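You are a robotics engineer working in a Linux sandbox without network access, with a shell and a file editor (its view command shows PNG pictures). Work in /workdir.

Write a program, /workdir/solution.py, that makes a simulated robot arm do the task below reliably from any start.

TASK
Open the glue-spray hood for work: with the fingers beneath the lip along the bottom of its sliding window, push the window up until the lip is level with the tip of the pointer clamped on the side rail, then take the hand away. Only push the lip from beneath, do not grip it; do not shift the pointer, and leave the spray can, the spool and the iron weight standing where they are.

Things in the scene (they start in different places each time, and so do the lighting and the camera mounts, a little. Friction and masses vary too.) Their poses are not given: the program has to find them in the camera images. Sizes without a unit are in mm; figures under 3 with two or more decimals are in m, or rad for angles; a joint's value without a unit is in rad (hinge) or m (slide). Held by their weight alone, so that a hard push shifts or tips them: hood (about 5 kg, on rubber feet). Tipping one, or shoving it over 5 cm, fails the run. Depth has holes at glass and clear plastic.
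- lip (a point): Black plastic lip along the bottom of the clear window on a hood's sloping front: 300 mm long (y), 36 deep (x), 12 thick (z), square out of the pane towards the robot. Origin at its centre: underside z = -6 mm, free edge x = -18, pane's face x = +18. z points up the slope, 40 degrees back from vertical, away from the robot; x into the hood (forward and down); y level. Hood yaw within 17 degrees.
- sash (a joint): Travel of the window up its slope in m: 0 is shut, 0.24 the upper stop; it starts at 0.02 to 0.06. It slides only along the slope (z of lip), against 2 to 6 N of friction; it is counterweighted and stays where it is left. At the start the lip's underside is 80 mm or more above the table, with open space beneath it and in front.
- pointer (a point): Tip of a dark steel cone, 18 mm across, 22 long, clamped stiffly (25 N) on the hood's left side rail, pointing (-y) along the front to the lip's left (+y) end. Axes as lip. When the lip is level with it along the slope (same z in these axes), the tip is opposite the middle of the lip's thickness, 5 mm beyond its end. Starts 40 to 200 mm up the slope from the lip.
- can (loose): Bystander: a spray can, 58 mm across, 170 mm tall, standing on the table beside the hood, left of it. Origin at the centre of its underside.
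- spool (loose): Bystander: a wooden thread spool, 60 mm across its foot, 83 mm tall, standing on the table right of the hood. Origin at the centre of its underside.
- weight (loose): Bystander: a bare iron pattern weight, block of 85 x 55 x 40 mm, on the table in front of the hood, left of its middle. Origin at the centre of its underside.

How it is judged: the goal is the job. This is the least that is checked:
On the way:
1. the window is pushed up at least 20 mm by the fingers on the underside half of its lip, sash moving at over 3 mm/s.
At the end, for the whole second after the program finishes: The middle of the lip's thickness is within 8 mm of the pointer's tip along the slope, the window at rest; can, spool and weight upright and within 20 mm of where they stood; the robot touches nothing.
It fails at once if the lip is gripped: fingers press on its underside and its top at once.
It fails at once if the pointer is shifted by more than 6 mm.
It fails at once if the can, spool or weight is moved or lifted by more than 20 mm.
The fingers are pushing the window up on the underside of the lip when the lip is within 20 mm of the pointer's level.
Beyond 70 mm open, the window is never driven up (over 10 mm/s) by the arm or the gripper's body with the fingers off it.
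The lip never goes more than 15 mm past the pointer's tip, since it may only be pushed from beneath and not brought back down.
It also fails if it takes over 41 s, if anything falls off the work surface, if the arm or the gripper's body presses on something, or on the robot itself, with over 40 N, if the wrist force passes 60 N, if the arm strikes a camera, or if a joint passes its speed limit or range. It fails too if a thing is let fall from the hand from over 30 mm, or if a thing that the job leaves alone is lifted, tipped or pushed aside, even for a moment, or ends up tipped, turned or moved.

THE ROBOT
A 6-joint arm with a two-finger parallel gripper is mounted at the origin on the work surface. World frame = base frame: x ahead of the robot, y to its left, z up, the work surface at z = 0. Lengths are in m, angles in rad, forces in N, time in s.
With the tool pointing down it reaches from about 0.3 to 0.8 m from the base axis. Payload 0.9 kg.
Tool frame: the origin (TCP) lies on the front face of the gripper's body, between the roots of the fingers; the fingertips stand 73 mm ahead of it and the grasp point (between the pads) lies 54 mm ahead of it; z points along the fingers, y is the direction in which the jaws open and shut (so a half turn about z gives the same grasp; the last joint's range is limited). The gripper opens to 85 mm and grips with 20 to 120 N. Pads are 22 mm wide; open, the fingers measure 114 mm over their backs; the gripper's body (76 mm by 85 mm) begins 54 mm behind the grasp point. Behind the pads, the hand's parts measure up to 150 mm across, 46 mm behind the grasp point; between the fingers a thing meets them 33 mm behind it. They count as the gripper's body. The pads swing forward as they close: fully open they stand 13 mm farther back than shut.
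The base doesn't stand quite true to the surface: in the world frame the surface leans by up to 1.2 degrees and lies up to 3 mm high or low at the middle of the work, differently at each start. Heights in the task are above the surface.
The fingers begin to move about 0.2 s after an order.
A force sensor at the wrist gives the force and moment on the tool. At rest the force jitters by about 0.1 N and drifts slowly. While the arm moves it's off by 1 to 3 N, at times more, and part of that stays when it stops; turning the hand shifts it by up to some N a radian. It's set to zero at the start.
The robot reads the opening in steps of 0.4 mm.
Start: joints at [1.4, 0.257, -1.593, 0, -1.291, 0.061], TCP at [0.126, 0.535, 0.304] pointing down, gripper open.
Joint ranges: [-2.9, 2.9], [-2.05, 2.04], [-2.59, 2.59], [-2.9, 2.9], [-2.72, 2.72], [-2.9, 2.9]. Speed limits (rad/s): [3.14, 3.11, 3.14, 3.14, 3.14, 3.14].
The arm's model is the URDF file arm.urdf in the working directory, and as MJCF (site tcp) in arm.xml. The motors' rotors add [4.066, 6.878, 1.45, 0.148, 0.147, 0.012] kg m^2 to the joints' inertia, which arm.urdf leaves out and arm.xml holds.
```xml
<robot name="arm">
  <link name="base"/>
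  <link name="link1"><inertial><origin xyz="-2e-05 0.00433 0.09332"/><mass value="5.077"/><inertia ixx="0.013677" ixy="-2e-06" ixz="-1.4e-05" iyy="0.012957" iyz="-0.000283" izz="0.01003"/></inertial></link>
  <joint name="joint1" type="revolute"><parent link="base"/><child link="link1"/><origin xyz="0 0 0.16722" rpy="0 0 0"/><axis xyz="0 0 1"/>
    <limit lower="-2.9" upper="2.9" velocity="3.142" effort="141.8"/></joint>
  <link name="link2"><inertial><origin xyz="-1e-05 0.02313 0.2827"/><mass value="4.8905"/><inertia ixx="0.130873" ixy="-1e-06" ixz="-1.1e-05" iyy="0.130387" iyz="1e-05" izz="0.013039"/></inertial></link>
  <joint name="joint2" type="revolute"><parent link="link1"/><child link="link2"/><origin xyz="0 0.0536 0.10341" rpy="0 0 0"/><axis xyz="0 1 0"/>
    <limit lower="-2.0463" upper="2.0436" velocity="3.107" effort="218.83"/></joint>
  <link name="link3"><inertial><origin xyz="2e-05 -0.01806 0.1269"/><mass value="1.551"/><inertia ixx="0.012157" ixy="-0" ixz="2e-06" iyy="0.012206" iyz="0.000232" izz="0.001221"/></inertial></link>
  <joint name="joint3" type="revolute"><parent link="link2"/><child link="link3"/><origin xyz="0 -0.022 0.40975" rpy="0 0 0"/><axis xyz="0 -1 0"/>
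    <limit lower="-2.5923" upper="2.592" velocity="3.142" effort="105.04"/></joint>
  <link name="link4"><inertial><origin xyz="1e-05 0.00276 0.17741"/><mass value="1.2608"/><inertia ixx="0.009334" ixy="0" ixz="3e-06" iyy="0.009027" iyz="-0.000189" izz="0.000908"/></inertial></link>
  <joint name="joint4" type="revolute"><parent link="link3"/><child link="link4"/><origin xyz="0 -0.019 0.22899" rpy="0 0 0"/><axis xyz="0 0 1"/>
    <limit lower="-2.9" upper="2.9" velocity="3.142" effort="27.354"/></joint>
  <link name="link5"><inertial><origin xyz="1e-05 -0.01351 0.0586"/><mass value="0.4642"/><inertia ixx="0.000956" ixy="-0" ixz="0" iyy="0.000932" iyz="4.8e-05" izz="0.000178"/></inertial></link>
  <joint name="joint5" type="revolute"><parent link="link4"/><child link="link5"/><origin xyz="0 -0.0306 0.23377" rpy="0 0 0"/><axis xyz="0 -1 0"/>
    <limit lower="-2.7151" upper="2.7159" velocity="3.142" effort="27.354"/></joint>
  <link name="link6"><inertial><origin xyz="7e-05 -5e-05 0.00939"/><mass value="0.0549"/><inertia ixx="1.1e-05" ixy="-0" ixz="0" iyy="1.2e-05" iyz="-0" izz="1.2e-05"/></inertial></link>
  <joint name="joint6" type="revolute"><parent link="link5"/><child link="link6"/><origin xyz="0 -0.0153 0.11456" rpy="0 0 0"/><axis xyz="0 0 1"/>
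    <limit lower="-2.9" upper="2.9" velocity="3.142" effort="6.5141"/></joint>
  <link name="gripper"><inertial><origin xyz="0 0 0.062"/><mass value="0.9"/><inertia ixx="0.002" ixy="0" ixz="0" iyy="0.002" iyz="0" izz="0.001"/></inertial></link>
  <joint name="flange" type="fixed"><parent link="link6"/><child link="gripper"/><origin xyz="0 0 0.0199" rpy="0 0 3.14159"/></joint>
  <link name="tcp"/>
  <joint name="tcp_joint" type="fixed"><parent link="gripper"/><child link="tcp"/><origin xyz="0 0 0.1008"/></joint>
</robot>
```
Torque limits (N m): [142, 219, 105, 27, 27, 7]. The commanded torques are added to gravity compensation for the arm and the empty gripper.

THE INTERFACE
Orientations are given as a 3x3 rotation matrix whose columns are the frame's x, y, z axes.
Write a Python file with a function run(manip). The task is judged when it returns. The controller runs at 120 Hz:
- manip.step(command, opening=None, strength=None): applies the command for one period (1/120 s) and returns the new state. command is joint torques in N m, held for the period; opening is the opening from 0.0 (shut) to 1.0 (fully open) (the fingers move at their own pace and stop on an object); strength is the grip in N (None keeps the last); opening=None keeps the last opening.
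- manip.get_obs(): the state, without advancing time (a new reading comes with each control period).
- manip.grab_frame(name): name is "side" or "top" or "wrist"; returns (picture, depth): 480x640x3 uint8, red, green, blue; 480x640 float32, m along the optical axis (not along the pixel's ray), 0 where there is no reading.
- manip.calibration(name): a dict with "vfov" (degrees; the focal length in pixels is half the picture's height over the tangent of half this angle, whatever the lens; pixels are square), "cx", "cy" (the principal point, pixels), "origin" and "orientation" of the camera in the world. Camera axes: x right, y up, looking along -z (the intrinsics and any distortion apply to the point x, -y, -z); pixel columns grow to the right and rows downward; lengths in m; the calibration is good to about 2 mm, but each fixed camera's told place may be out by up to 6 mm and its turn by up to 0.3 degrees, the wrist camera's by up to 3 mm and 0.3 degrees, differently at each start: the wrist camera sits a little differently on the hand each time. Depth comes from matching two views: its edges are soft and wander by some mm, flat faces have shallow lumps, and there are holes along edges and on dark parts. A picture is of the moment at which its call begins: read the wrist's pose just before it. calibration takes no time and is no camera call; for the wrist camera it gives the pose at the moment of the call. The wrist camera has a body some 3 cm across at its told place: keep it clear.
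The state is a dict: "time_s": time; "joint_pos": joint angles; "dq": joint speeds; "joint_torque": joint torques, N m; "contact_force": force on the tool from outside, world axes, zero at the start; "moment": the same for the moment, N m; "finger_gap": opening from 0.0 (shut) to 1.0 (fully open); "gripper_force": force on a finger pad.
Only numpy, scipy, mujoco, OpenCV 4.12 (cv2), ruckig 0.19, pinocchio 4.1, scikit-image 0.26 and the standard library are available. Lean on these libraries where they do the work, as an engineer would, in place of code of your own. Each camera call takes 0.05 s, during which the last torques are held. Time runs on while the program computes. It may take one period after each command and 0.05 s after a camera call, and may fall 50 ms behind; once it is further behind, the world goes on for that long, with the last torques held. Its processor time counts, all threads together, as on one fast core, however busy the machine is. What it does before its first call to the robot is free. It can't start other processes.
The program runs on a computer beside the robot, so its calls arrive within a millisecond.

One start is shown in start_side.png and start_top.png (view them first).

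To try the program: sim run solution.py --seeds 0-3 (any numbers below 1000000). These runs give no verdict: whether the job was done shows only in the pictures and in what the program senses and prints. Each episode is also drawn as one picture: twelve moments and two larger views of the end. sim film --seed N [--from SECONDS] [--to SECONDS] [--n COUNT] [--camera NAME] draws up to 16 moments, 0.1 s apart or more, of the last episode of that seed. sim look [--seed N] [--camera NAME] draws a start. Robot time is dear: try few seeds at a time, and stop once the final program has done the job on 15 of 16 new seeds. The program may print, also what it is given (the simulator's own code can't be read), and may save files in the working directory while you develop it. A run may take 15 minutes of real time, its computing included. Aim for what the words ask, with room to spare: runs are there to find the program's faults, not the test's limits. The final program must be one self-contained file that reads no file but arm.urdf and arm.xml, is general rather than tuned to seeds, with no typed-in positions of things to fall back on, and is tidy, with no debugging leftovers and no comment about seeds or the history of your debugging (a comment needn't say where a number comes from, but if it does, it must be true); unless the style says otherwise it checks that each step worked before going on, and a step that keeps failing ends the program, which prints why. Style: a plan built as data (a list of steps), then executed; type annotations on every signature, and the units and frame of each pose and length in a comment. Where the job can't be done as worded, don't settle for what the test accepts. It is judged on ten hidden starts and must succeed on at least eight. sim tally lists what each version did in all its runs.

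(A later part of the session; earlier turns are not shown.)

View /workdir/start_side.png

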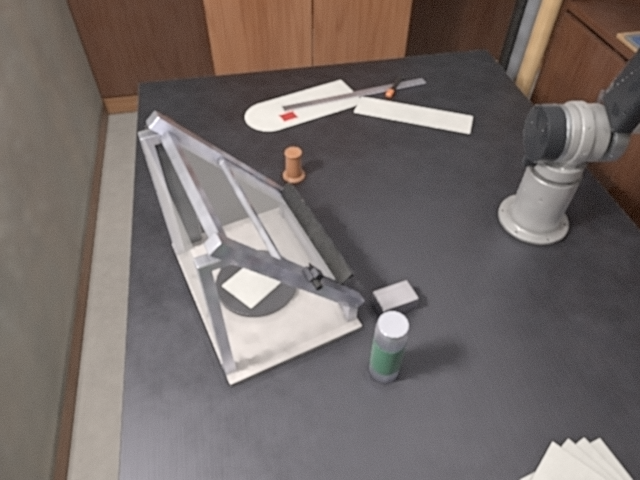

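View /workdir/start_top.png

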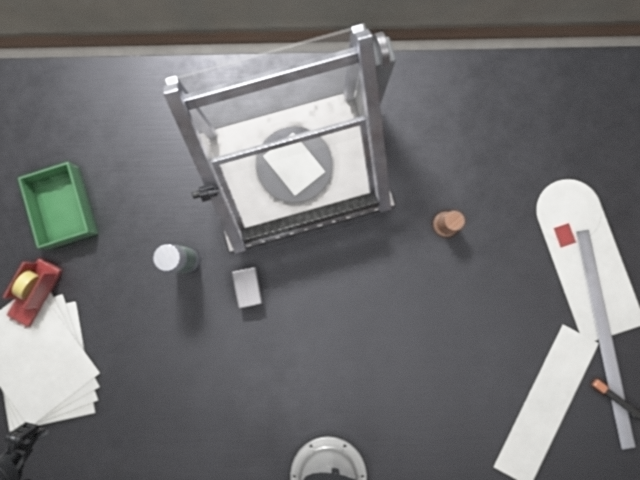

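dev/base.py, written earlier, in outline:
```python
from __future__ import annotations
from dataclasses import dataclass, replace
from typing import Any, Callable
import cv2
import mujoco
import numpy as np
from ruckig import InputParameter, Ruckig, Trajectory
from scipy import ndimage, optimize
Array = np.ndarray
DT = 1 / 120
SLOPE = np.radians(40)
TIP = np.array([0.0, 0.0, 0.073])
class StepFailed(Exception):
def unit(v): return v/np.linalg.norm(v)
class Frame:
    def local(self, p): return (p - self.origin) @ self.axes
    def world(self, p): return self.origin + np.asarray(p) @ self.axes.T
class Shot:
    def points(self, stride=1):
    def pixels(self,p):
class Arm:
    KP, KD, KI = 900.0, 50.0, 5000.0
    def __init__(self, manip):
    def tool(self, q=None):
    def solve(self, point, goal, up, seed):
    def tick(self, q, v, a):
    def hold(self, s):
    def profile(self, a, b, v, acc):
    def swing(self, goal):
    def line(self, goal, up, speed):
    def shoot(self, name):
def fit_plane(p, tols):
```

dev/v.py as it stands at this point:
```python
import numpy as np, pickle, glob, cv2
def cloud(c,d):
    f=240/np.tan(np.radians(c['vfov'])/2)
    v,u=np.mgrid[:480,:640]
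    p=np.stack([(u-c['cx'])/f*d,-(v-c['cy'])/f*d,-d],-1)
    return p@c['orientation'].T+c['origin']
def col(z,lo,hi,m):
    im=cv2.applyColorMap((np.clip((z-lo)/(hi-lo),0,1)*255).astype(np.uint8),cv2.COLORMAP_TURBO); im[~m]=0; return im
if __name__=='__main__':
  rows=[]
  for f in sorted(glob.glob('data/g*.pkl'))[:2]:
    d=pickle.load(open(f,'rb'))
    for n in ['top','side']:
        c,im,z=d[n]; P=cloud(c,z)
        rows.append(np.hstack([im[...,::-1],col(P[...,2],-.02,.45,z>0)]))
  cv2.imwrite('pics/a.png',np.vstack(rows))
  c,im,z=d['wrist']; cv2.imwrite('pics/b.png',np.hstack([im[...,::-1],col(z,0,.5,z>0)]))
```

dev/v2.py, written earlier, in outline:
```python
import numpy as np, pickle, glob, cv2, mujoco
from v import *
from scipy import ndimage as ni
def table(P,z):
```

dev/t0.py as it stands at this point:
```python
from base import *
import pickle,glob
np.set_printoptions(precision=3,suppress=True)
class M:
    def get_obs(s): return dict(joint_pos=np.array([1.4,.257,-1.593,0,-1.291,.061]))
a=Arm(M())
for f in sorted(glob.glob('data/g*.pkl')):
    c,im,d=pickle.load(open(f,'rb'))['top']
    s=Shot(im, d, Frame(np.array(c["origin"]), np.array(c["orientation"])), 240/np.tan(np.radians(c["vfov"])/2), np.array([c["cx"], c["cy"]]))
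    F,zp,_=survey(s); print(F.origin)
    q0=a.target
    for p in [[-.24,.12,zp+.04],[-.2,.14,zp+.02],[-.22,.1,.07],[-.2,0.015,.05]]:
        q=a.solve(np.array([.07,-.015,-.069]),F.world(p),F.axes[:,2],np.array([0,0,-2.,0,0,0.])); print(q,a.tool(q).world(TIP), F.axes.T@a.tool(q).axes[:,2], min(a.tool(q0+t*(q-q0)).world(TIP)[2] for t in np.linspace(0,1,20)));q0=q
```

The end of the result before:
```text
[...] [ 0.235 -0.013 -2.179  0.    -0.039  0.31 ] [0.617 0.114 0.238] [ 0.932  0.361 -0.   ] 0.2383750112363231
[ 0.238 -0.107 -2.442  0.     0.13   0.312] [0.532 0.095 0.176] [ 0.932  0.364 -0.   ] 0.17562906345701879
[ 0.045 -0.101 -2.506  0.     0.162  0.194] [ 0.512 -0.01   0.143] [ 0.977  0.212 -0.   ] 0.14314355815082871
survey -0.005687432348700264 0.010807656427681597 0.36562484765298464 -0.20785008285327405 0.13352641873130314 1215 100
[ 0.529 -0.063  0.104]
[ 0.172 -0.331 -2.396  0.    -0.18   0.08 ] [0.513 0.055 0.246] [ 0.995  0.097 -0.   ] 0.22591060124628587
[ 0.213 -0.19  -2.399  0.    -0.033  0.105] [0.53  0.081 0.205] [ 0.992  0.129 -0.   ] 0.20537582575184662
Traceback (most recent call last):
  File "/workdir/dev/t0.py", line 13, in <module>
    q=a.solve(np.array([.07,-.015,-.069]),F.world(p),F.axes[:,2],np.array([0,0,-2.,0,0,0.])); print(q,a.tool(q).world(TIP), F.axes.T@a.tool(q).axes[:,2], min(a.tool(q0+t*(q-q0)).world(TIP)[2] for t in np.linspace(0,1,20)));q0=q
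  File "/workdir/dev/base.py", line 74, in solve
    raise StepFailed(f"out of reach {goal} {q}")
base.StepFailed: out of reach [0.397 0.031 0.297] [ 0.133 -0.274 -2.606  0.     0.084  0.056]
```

```bash
cd /workdir; sed -i 's/\[\[-.24,.12,zp+.04\],\[-.2,.14,zp+.02\],\[-.22,.1,.07\],\[-.2,0.015,.05\]\]/[[-.24,.12,zp+.06],[-.2,.14,zp+.02],[-.21,.1,.1],[-.195,0.015,.08]]/' dev/t0.py dev/look.py; python dev/t0.py | grep -c . ; python dev/t0.py | tail -13;  sim run dev/look.py --seeds 0-3
```

```text
24
[-0.094 -0.146 -2.532  0.     0.141 -0.087] [ 0.493 -0.08   0.147] [ 0.994 -0.111 -0.   ] 0.14681333100584326
survey -0.004777814367927663 -0.011099418904194205 0.3694622768643303 -0.19770131367219224 0.1225320277320236 1269 117
[0.566 0.094 0.11 ]
[ 0.429 -0.179 -2.228  0.    -0.231  0.104] [0.534 0.208 0.26 ] [ 0.994  0.106 -0.   ] 0.22527565462622945
[ 0.471 -0.068 -2.277  0.    -0.067  0.131] [0.531 0.233 0.204] [ 0.99   0.138 -0.   ] 0.20407923157358815
[ 0.396 -0.119 -2.39   0.    -0.011  0.082] [0.51  0.177 0.178] [ 0.997  0.081 -0.   ] 0.17804906333654075
[ 0.2   -0.056 -2.404  0.     0.063 -0.046] [0.536 0.074 0.153] [ 0.998 -0.068 -0.   ] 0.1534942897240899
survey -0.005344907982386757 0.0071688669277308464 0.3604148743402834 -0.18363857938221972 0.15967427657236924 1363 125
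[ 0.589 -0.056  0.137]
[ 0.184 -0.044 -2.006  0.    -0.25   0.311] [0.652 0.087 0.319] [0.932 0.363 0.   ] 0.23048243889335812
[ 0.213  0.056 -2.044  0.    -0.104  0.328] [0.663 0.109 0.264] [0.923 0.386 0.   ] 0.2637073984070854
[ 0.201 -0.024 -2.267  0.     0.036  0.322] [0.595 0.087 0.209] [ 0.926  0.377 -0.   ] 0.2086540404541852
[ 0.038 -0.052 -2.351  0.     0.055  0.222] [ 0.566 -0.012  0.18 ] [ 0.968  0.249 -0.   ] 0.1798731947433087
seed 0: ran (7.11 s, 0.05 s of it while the program computed)
  peaks (forces smoothed over 0.04 s; joint_speed as a share of its limit): {'wrist_N': 1.14, 'joint_speed': 0.32}
  printed:
    survey -0.005644880565189753 0.005953862911099353 0.36125738842240385 -0.18232053767990075 0.16098113361685998 1371 125
    Frame(origin=array([ 0.5881, -0.0565,  0.1366]), axes=array([[ 0.7319,  0.2915,  0.6159],
           [-0.2154,  0.9565, -0.1968],
           [-0.6465,  0.0114,  0.7628]])) 0.15
    [ 0.1823 -0.043  -2.004   0.     -0.2516  0.3101] [0.6524 0.0864 0.3195] [0.9323 0.3617 0.    ]
    2.3417 [-0.0003 -0.0001 -0.0001  0.0001  0.0005 -0.0066]
    [ 0.2113  0.0563 -2.0425  0.     -0.1061  0.3274] [0.6632 0.1082 0.264 ] [0.9231 0.3846 0.    ]
    3.425 [ 0.      0.0001 -0.      0.0001  0.0004 -0.0068]
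    [ 0.2005 -0.0236 -2.2687  0.      0.0374  0.321 ] [0.5942 0.0868 0.208 ] [ 0.9266  0.376  -0.    ]
    4.6417 [-0.     -0.0001 -0.0003  0.0001  0.0004 -0.0003]
    [ 0.0363 -0.0518 -2.3521  0.      0.0563  0.2208] [ 0.5656 -0.0128  0.1792] [ 0.9688  0.2479 -0.    ]
    5.7583 [-0.0002  0.     -0.0001  0.0001  0.0002  0.0066]
seed 1: ran (6.84 s, 0.05 s of it while the program computed)
  peaks (forces smoothed over 0.04 s; joint_speed as a share of its limit): {'wrist_N': 1.01, 'joint_speed': 0.32}
  printed:
    survey -0.004857367889148935 -0.009360222071689961 0.3677597171833502 -0.19959554030472637 0.1230417639128779 1211 113
    Frame(origin=array([0.5656, 0.094 , 0.1104]), axes=array([[ 0.7235, -0.2765,  0.6325],
           [ 0.2145,  0.961 ,  0.1747],
           [-0.6561,  0.0092,  0.7546]])) 0.15
    [ 0.431  -0.1785 -2.227   0.     -0.2316  0.1057] [0.5337 0.2087 0.2604] [ 0.9942  0.108  -0.    ]
    2.1833 [-0.0003 -0.0001 -0.0002  0.0001  0.0007 -0.0067]
    [ 0.4728 -0.0678 -2.2759  0.     -0.0682  0.1329] [0.5305 0.2339 0.2042] [ 0.9902  0.1398 -0.    ]
    3.3 [ 0.      0.0001 -0.0001  0.0001  0.0004 -0.0068]
    [ 0.3979 -0.1189 -2.3903  0.     -0.011   0.0841] [0.5094 0.178  0.1778] [ 0.9966  0.0829 -0.    ]
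    4.325 [-0.0001 -0.     -0.0002  0.0001  0.0003  0.0066]
    [ 0.2012 -0.0563 -2.4042  0.      0.0625 -0.0448] [0.5355 0.0753 0.1532] [ 0.9978 -0.0656 -0.    ]
    5.4917 [-0.0002  0.0001  0.      0.0001  0.0002  0.0065]
seed 2: ran (7.07 s, 0.05 s of it while the program computed)
  peaks (forces smoothed over 0.04 s; joint_speed as a share of its limit): {'wrist_N': 1.09, 'joint_speed': 0.32}
  printed:
    survey -0.006031893373549782 0.007326859994871246 0.366407715833587 -0.1933723642942771 0.14618318710517375 1264 119
    Frame(origin=array([ 0.5598, -0.0516,  0.1213]), axes=array([[ 0.7463,  0.2419,  0.6202],
           [-0.176 ,  0.9702, -0.1666],
           [-0.642 ,  0.0152,  0.7666]])) 0.15
    [ 0.2069 -0.1274 -2.1442  0.     -0.1956  0.2947] [0.6062 0.0932 0.2929] [ 0.9403  0.3403 -0.    ]
    2.3167 [-0.0003 -0.0001 -0.0002  0.0001  0.0006 -0.0067]
    [ 0.2393 -0.0119 -2.1801  0.     -0.036   0.314 ] [0.6162 0.1161 0.2376] [ 0.9307  0.3658 -0.    ]
    3.425 [ 0.0001  0.0001 -0.      0.0001  0.0004 -0.0068]
    [ 0.2138 -0.0819 -2.366   0.      0.0734  0.2988] [0.5579 0.087  0.1921] [ 0.9384  0.3456 -0.    ]
    4.575 [-0.     -0.0001 -0.0002  0.0001  0.0004  0.0085]
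    [ 0.0334 -0.0962 -2.4382  0.      0.0957  0.1883] [ 0.5339 -0.0155  0.1632] [ 0.9789  0.2045 -0.    ]
    5.7167 [-0.0002 -0.     -0.0001  0.      0.0001  0.0066]
seed 3: ran (7.11 s, 0.05 s of it while the program computed)
  peaks (forces smoothed over 0.04 s; joint_speed as a share of its limit): {'wrist_N': 1.07, 'joint_speed': 0.32}
  printed:
    survey -0.005170223989601904 0.009086565938664748 0.36707103875560226 -0.2047919587195335 0.1314909357088042 1242 90
    Frame(origin=array([ 0.5296, -0.0639,  0.1046]), axes=array([[ 0.7773, -0.0488,  0.6273],
           [ 0.0389,  0.9988,  0.0294],
           [-0.628 ,  0.0016,  0.7782]])) 0.15
    [ 0.165  -0.3178 -2.352   0.     -0.2121  0.0741] [0.5248 0.0536 0.2602] [ 0.996   0.0895 -0.    ]
    2.3583 [-0.0003 -0.0001 -0.0002  0.0001  0.0006 -0.0067]
    [ 0.2105 -0.1903 -2.4027  0.     -0.0308  0.1025] [0.5296 0.0791 0.204 ] [ 0.9922  0.125  -0.    ]
    3.5 [ 0.      0.0001 -0.0001  0.0001  0.0005 -0.0068]
    [ 0.1235 -0.2375 -2.529   0.      0.0433  0.0481] [0.4918 0.0275 0.1702] [ 0.9984  0.0572 -0.    ]
    4.55 [-0.0001 -0.     -0.0002  0.0001  0.0004  0.0066]
    [-0.0979 -0.1447 -2.53    0.      0.1407 -0.0907] [ 0.4937 -0.082   0.1471] [ 0.9933 -0.1152 -0.    ]
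    5.7583 [-0.0003  0.0001 -0.0002  0.      0.0002  0.0066]
seed 0 drawn, picture: /workdir/pics/film_8_0.png
seed 1 drawn, picture: /workdir/pics/film_8_1.png
seed 2 drawn, picture: /workdir/pics/film_8_2.png
seed 3 drawn, picture: /workdir/pics/film_8_3.png
4 run
```

```bash
cd /workdir; cat > dev/v3.py <<'E'
from base import *
from v import col
from v2 import scat
import pickle,glob
def load(f):
    d=pickle.load(open(f,'rb'))
    return [Shot(i,z,Frame(o,a),fo,c) for i,z,o,a,fo,c in d['shots']],Frame(*d['F']),d['zp'],d
if __name__=='__main__':
  rows=[]
  for f in sorted(glob.glob('data/l*.pkl')):
    S,F,zp,d=load(f)
    rows.append(np.hstack([S[1].image[...,::-1],S[2].image[...,::-1],col(F.local(S[2].points())[...,0],-.04,.04,S[2].depth>0)]))
  cv2.imwrite('pics/a.png',np.vstack(rows))
  rows=[]
  for f in sorted(glob.glob('data/l*.pkl')):
    S,F,zp,d=load(f)
    rows.append(np.hstack([S[3].image[...,::-1],S[4].image[...,::-1],col(F.local(S[4].points())[...,0],-.04,.04,S[4].depth>0)]))
  cv2.imwrite('pics/b.png',np.vstack(rows))
E
python dev/v3.py
```

View /workdir/pics/a.png

View /workdir/pics/b.png

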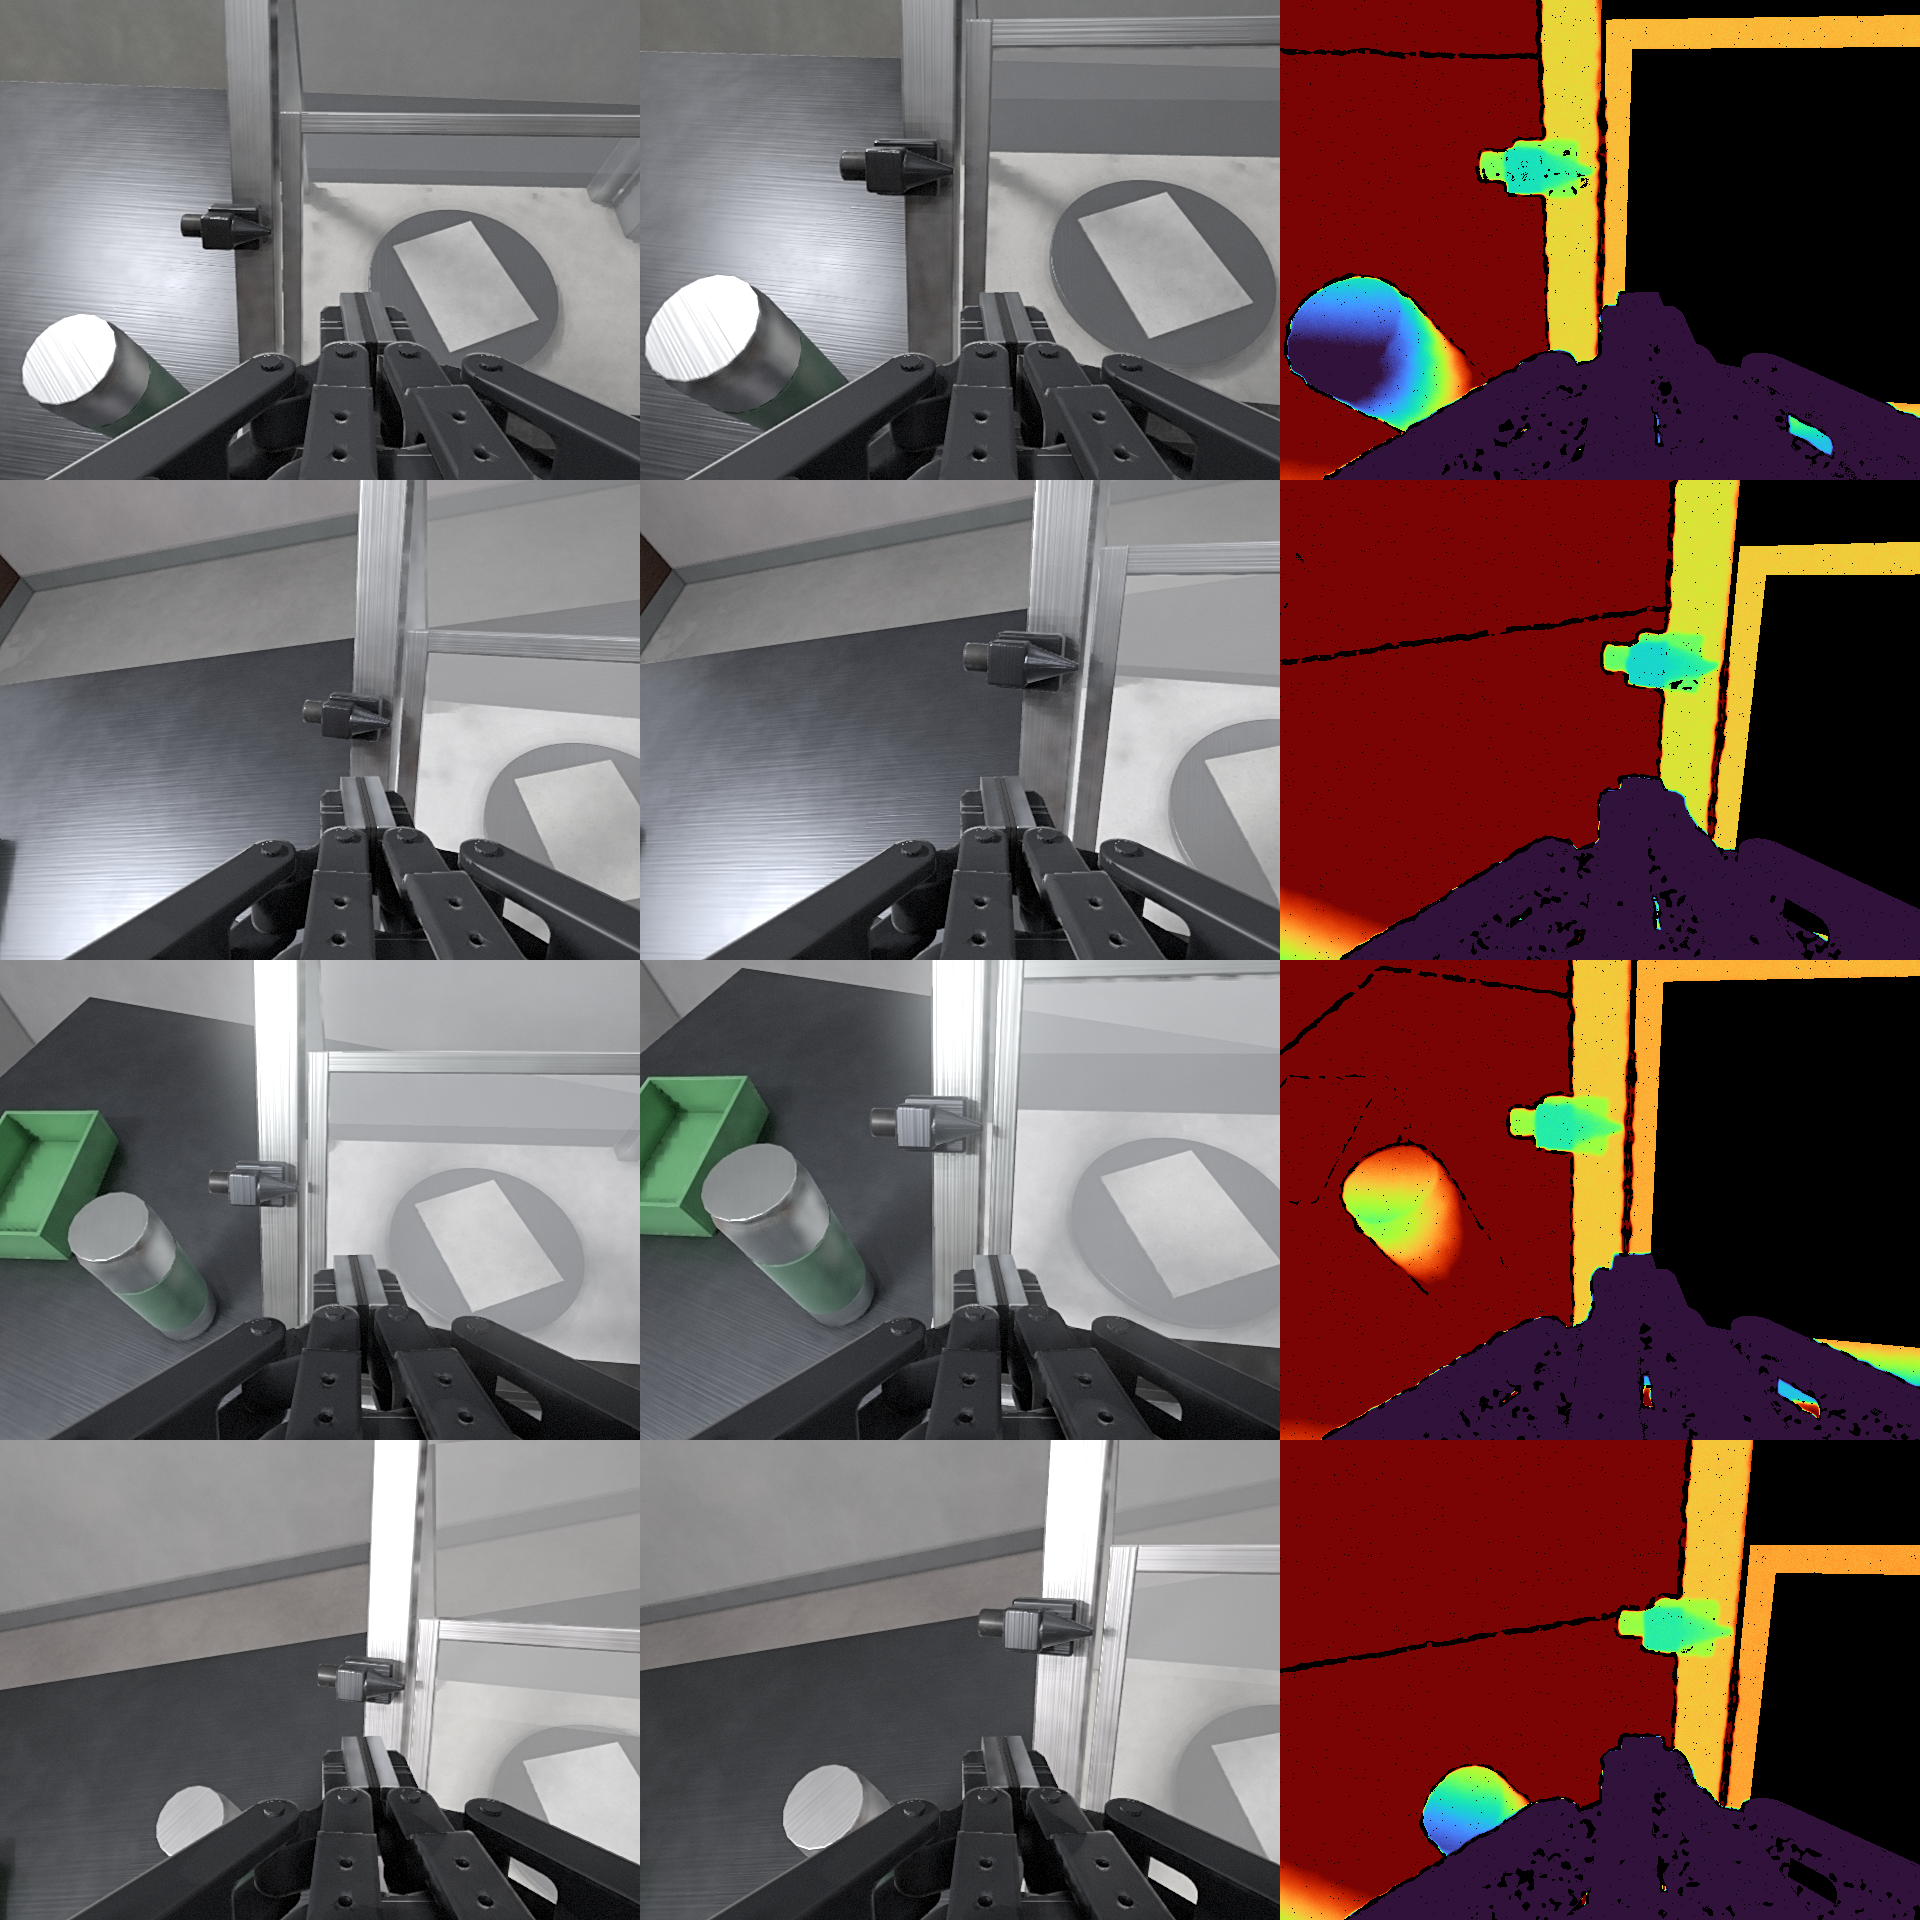

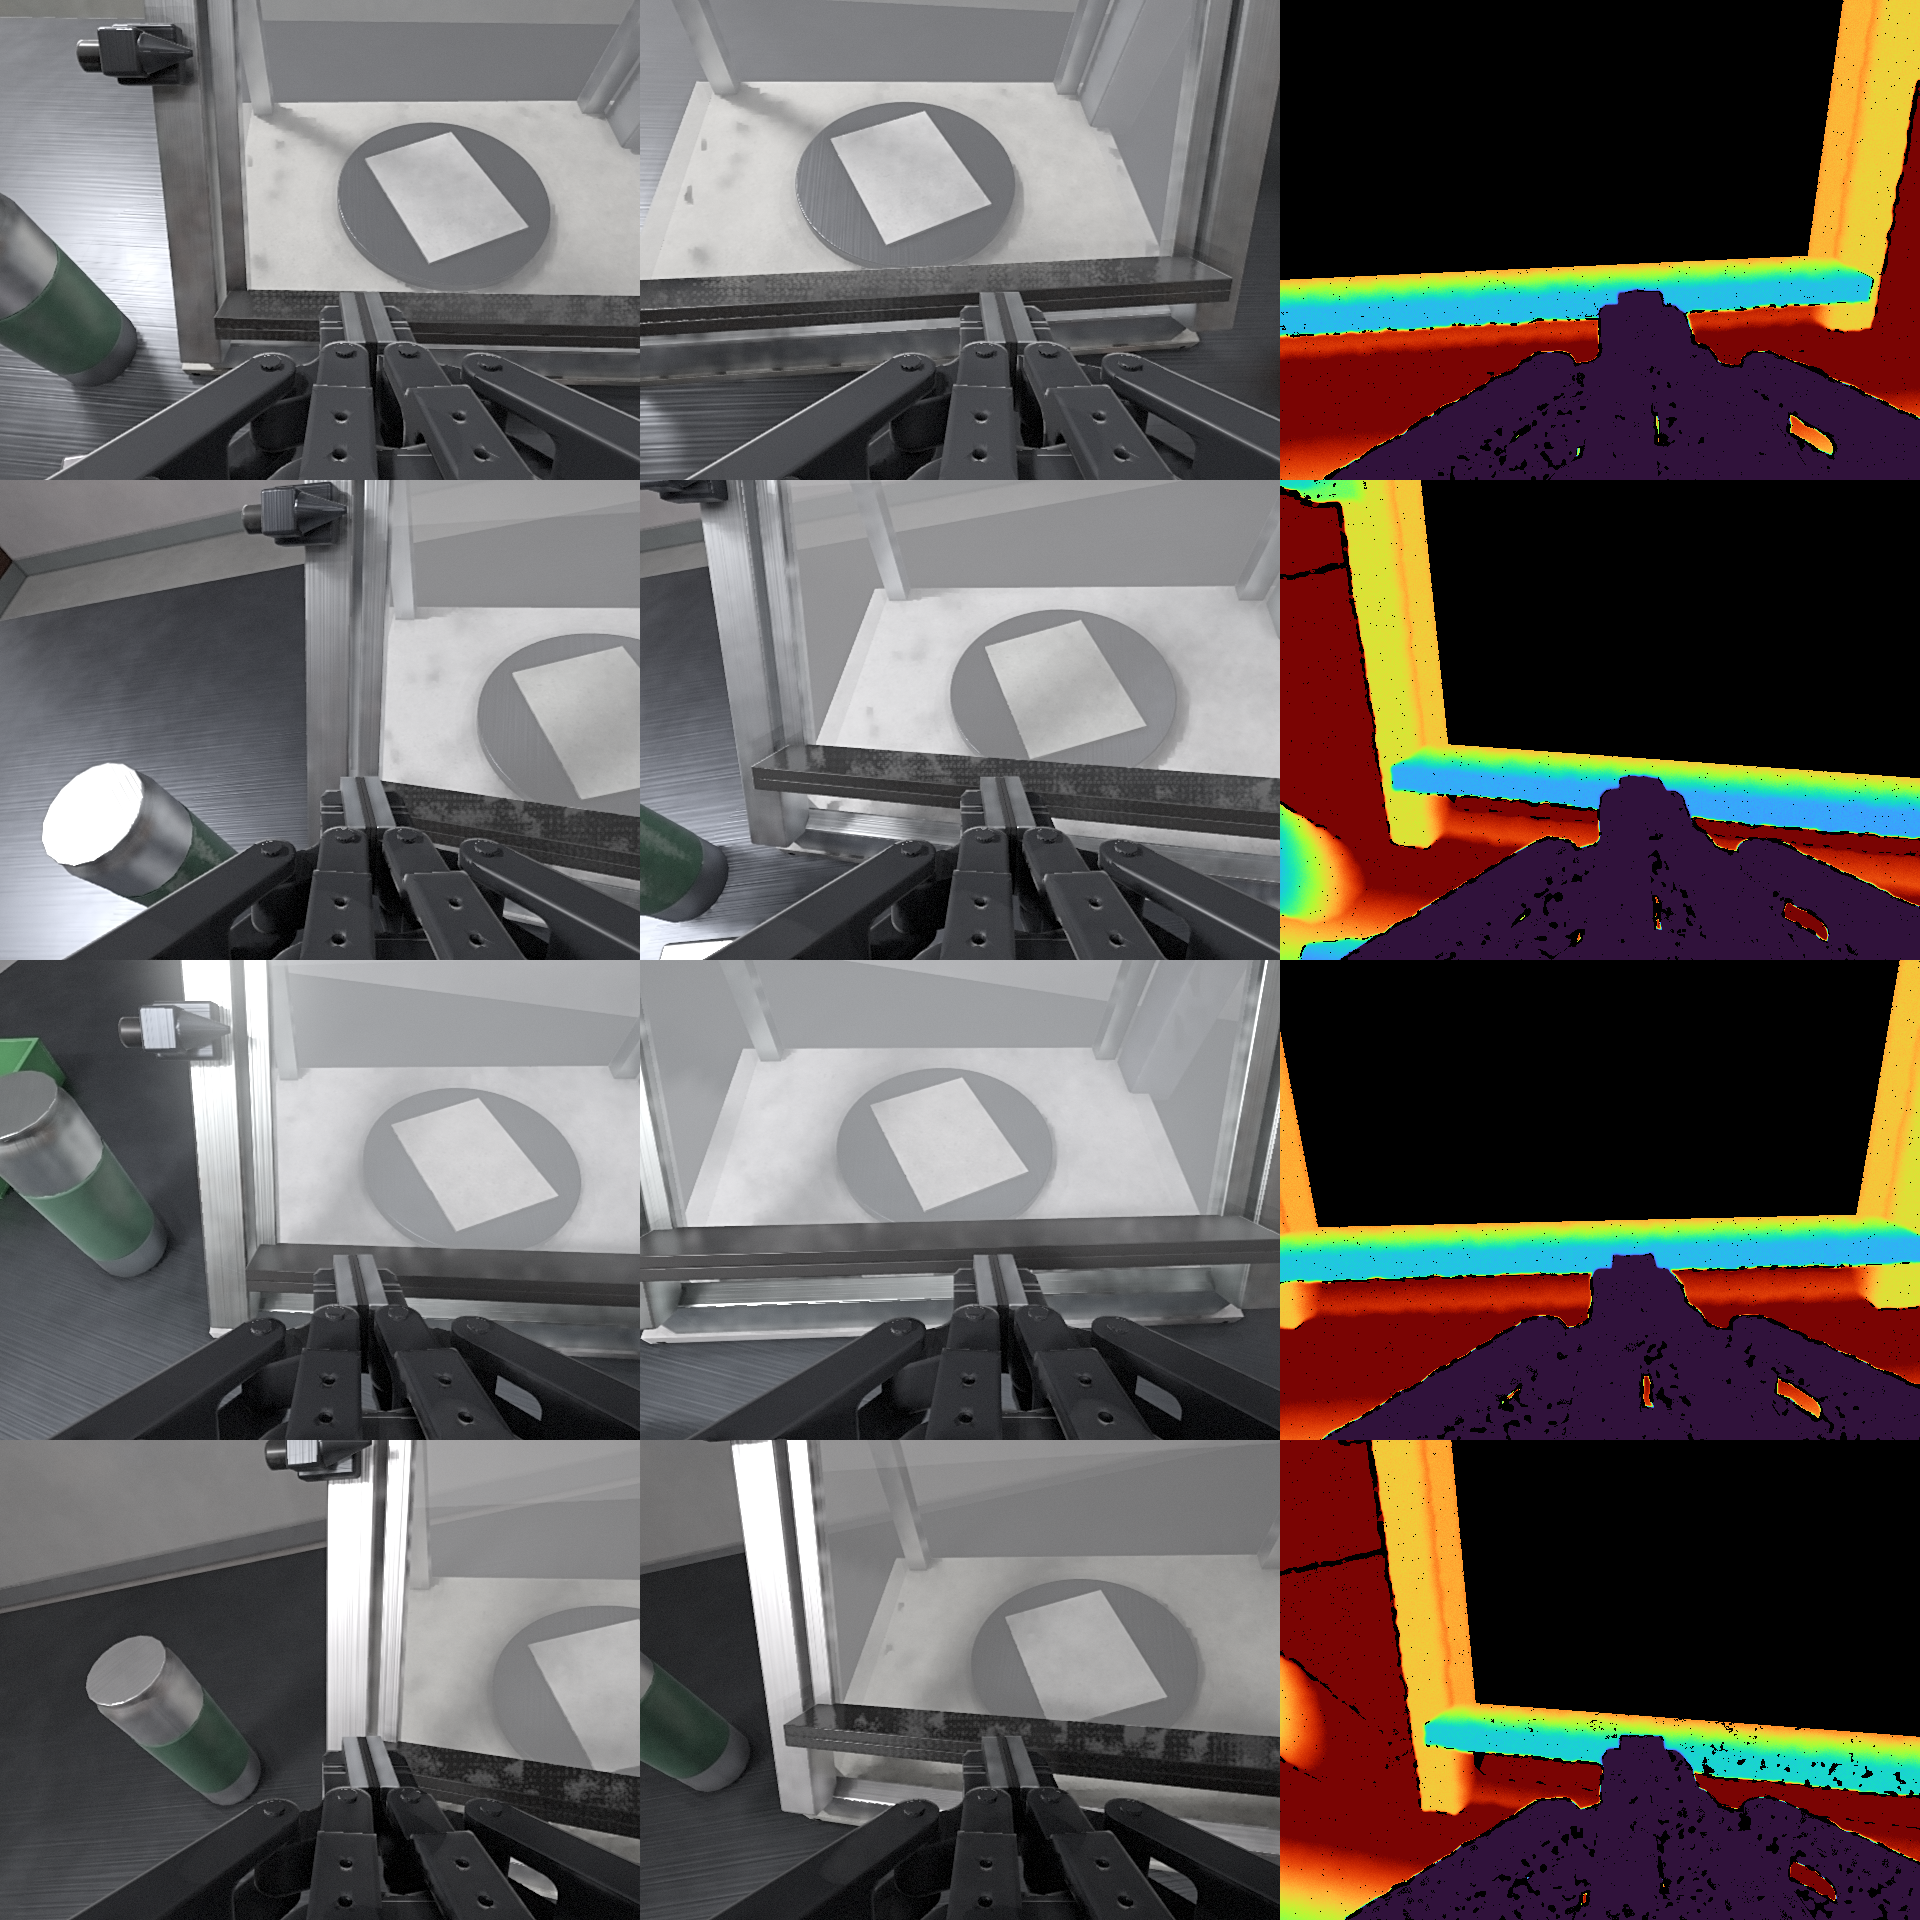

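```bash
cd /workdir; cat > dev/v4.py <<'E'
from v3 import *
rows=[]
for f in sorted(glob.glob('data/l*.pkl')):
    S,F,zp,d=load(f)
    L=F.local(S[2].points()); k=(S[2].depth>.15)&(abs(L[...,0])<.04); L=L[k]; L[:,2]-=zp
    one=lambda v,a,b: col(v[:,None],a,b,np.ones((len(v),1),bool))[:,0]
    a=scat(-L[:,1],L[:,2],one(L[:,0],-.02,.025),(-.24,-.12),(-.05,.05),4000)
    L=L[abs(L[:,2])<.03]
    b=scat(-L[:,1],-L[:,0],one(L[:,2],-.03,.03),(-.24,-.12),(-.05,.05),4000)
    L=F.local(S[4].points()); k=(S[4].depth>.1)&(abs(L[...,1])<.19); L=L[k]
    c=scat(L[:,0],L[:,2],one(L[:,1],-.19,.19),(-.08,.08),(-.07,.03),4000)
    rows.append(np.hstack([a,b,c]))
cv2.imwrite('pics/a.png',np.vstack(rows))
g=d['log']; np.set_printoptions(precision=4,suppress=True,linewidth=200)
print(np.abs(g[:-1,1:7]-g[:-1,7:13]).max(0), np.abs(g[1:,1:7]-g[:-1,7:13]).max(0))
print(g[250:420:6][:,[0,13,14,15,16,17,18,19,20,21]])
E
python dev/v4.py
```

View /workdir/pics/a.png

```text
[0.0083 0.0021 0.0041 0.0001 0.007  0.0197] [0.0018 0.0022 0.0023 0.0001 0.0053 0.0217]
[[  2.1917  -3.8589  -8.8688  -4.1439  -0.0663   0.86     0.2105   0.9789  -2.1684   1.2217]
 [  2.2417  -3.2984  -8.8445  -4.1351  -0.0891   0.8494   0.2093   1.0357  -2.1097   1.6123]
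 [  2.2917  -3.2694  -9.0591  -4.2993  -0.0776   0.7887   0.2088   0.9113  -1.8274   1.2733]
 [  2.3417  -3.0026  -8.1642  -4.1475  -0.0713   0.7696   0.2089   1.2549  -2.0028   1.474 ]
 [  2.4417  -0.2293  -0.0417  -5.0298  -0.0261   0.9376   0.2106   1.1138  -1.9564   1.5444]
 [  2.4917   3.558   20.2635  -5.4199   0.0344   1.1308   0.2185   0.6968  -2.3667   1.9598]
 [  2.5417   8.2891  23.812   -5.7017   0.066    1.187    0.2318   0.1402  -2.8685   2.4238]
 [  2.5917   7.3924  23.0043  -6.0977   0.0553   1.1773   0.2261   0.5669  -2.6938   2.4808]
 [  2.6417   6.1583  18.8563  -5.6409   0.0219   1.1936   0.2188   1.0495  -2.5443   1.9119]
 [  2.6917   5.775   16.5448  -5.3009   0.0149   1.1345   0.2174   0.6982  -2.4584   1.9086]
 [  2.7417   5.8575  12.3217  -4.6695   0.006    1.0769   0.2177   1.3603  -1.7966   0.8945]
 [  2.7917   4.8741   8.3358  -4.1855  -0.0194   1.0289   0.216    1.381   -1.942    0.9946]
 [  2.8417   4.4532   5.0822  -3.7706  -0.0366   0.9634   0.215    1.1886  -2.4146   1.3796]
 [  2.8917   3.4178   0.79    -2.7804  -0.0836   0.9414   0.2119   1.2204  -2.8715   1.3618]
 [  2.9417   2.9499  -0.0975  -3.0743  -0.0584   0.8289   0.2113   1.9152  -1.74     1.1104]
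 [  2.9917   3.6265   2.0316  -3.3311  -0.0581   0.8401   0.2104   1.0554  -2.5523   1.0996]
 [  3.0417   4.7527   4.7727  -3.9483  -0.0621   0.8302   0.2094   1.1383  -2.0809   1.5322]
 [  3.0917   5.0923   8.7783  -4.3912  -0.0398   0.8706   0.2102   1.3683  -2.0376   1.5254]
 [  3.1417   5.0528   9.3043  -4.3904  -0.0464   0.9114   0.2103   1.4664  -2.3374   1.61  ]
 [  3.1917   4.8291  10.9426  -4.4916  -0.0402   0.8856   0.2098   1.3683  -2.5329   1.317 ]
 [  3.2417   5.7367   9.45    -4.3148  -0.0452   0.9004   0.2088   1.1628  -2.2448   1.4658]
 [  3.2917   5.473    8.9683  -4.3026  -0.0376   0.8822   0.2098   1.1531  -2.2701   1.4604]
 [  3.3417   5.3049   9.6086  -4.3307  -0.0452   0.8824   0.2099   1.3258  -2.3764   1.5793]
 [  3.3917   5.5307   9.0998  -4.2234  -0.0515   0.8637   0.2093   1.4866  -2.3119   1.685 ]
 [  3.4917   4.742    8.6898  -5.1651  -0.0511   0.8268   0.208    1.4225  -2.2671   1.7869]
 [  3.5417   4.5693   1.0786  -6.1059  -0.0552   0.9904   0.21     1.5341  -2.3736   1.5245]
 [  3.5917   3.4653 -14.2973  -7.4791  -0.0855   0.9549   0.2069   1.4615  -1.9364   1.8881]
 [  3.6417   0.7313 -17.6292  -8.9228  -0.062    0.9848   0.2034   1.5136  -2.503    1.3996]
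 [  3.6917  -4.0621 -16.5351  -8.8866  -0.085    1.017    0.1985   1.6328  -2.4856   2.1558]]
```

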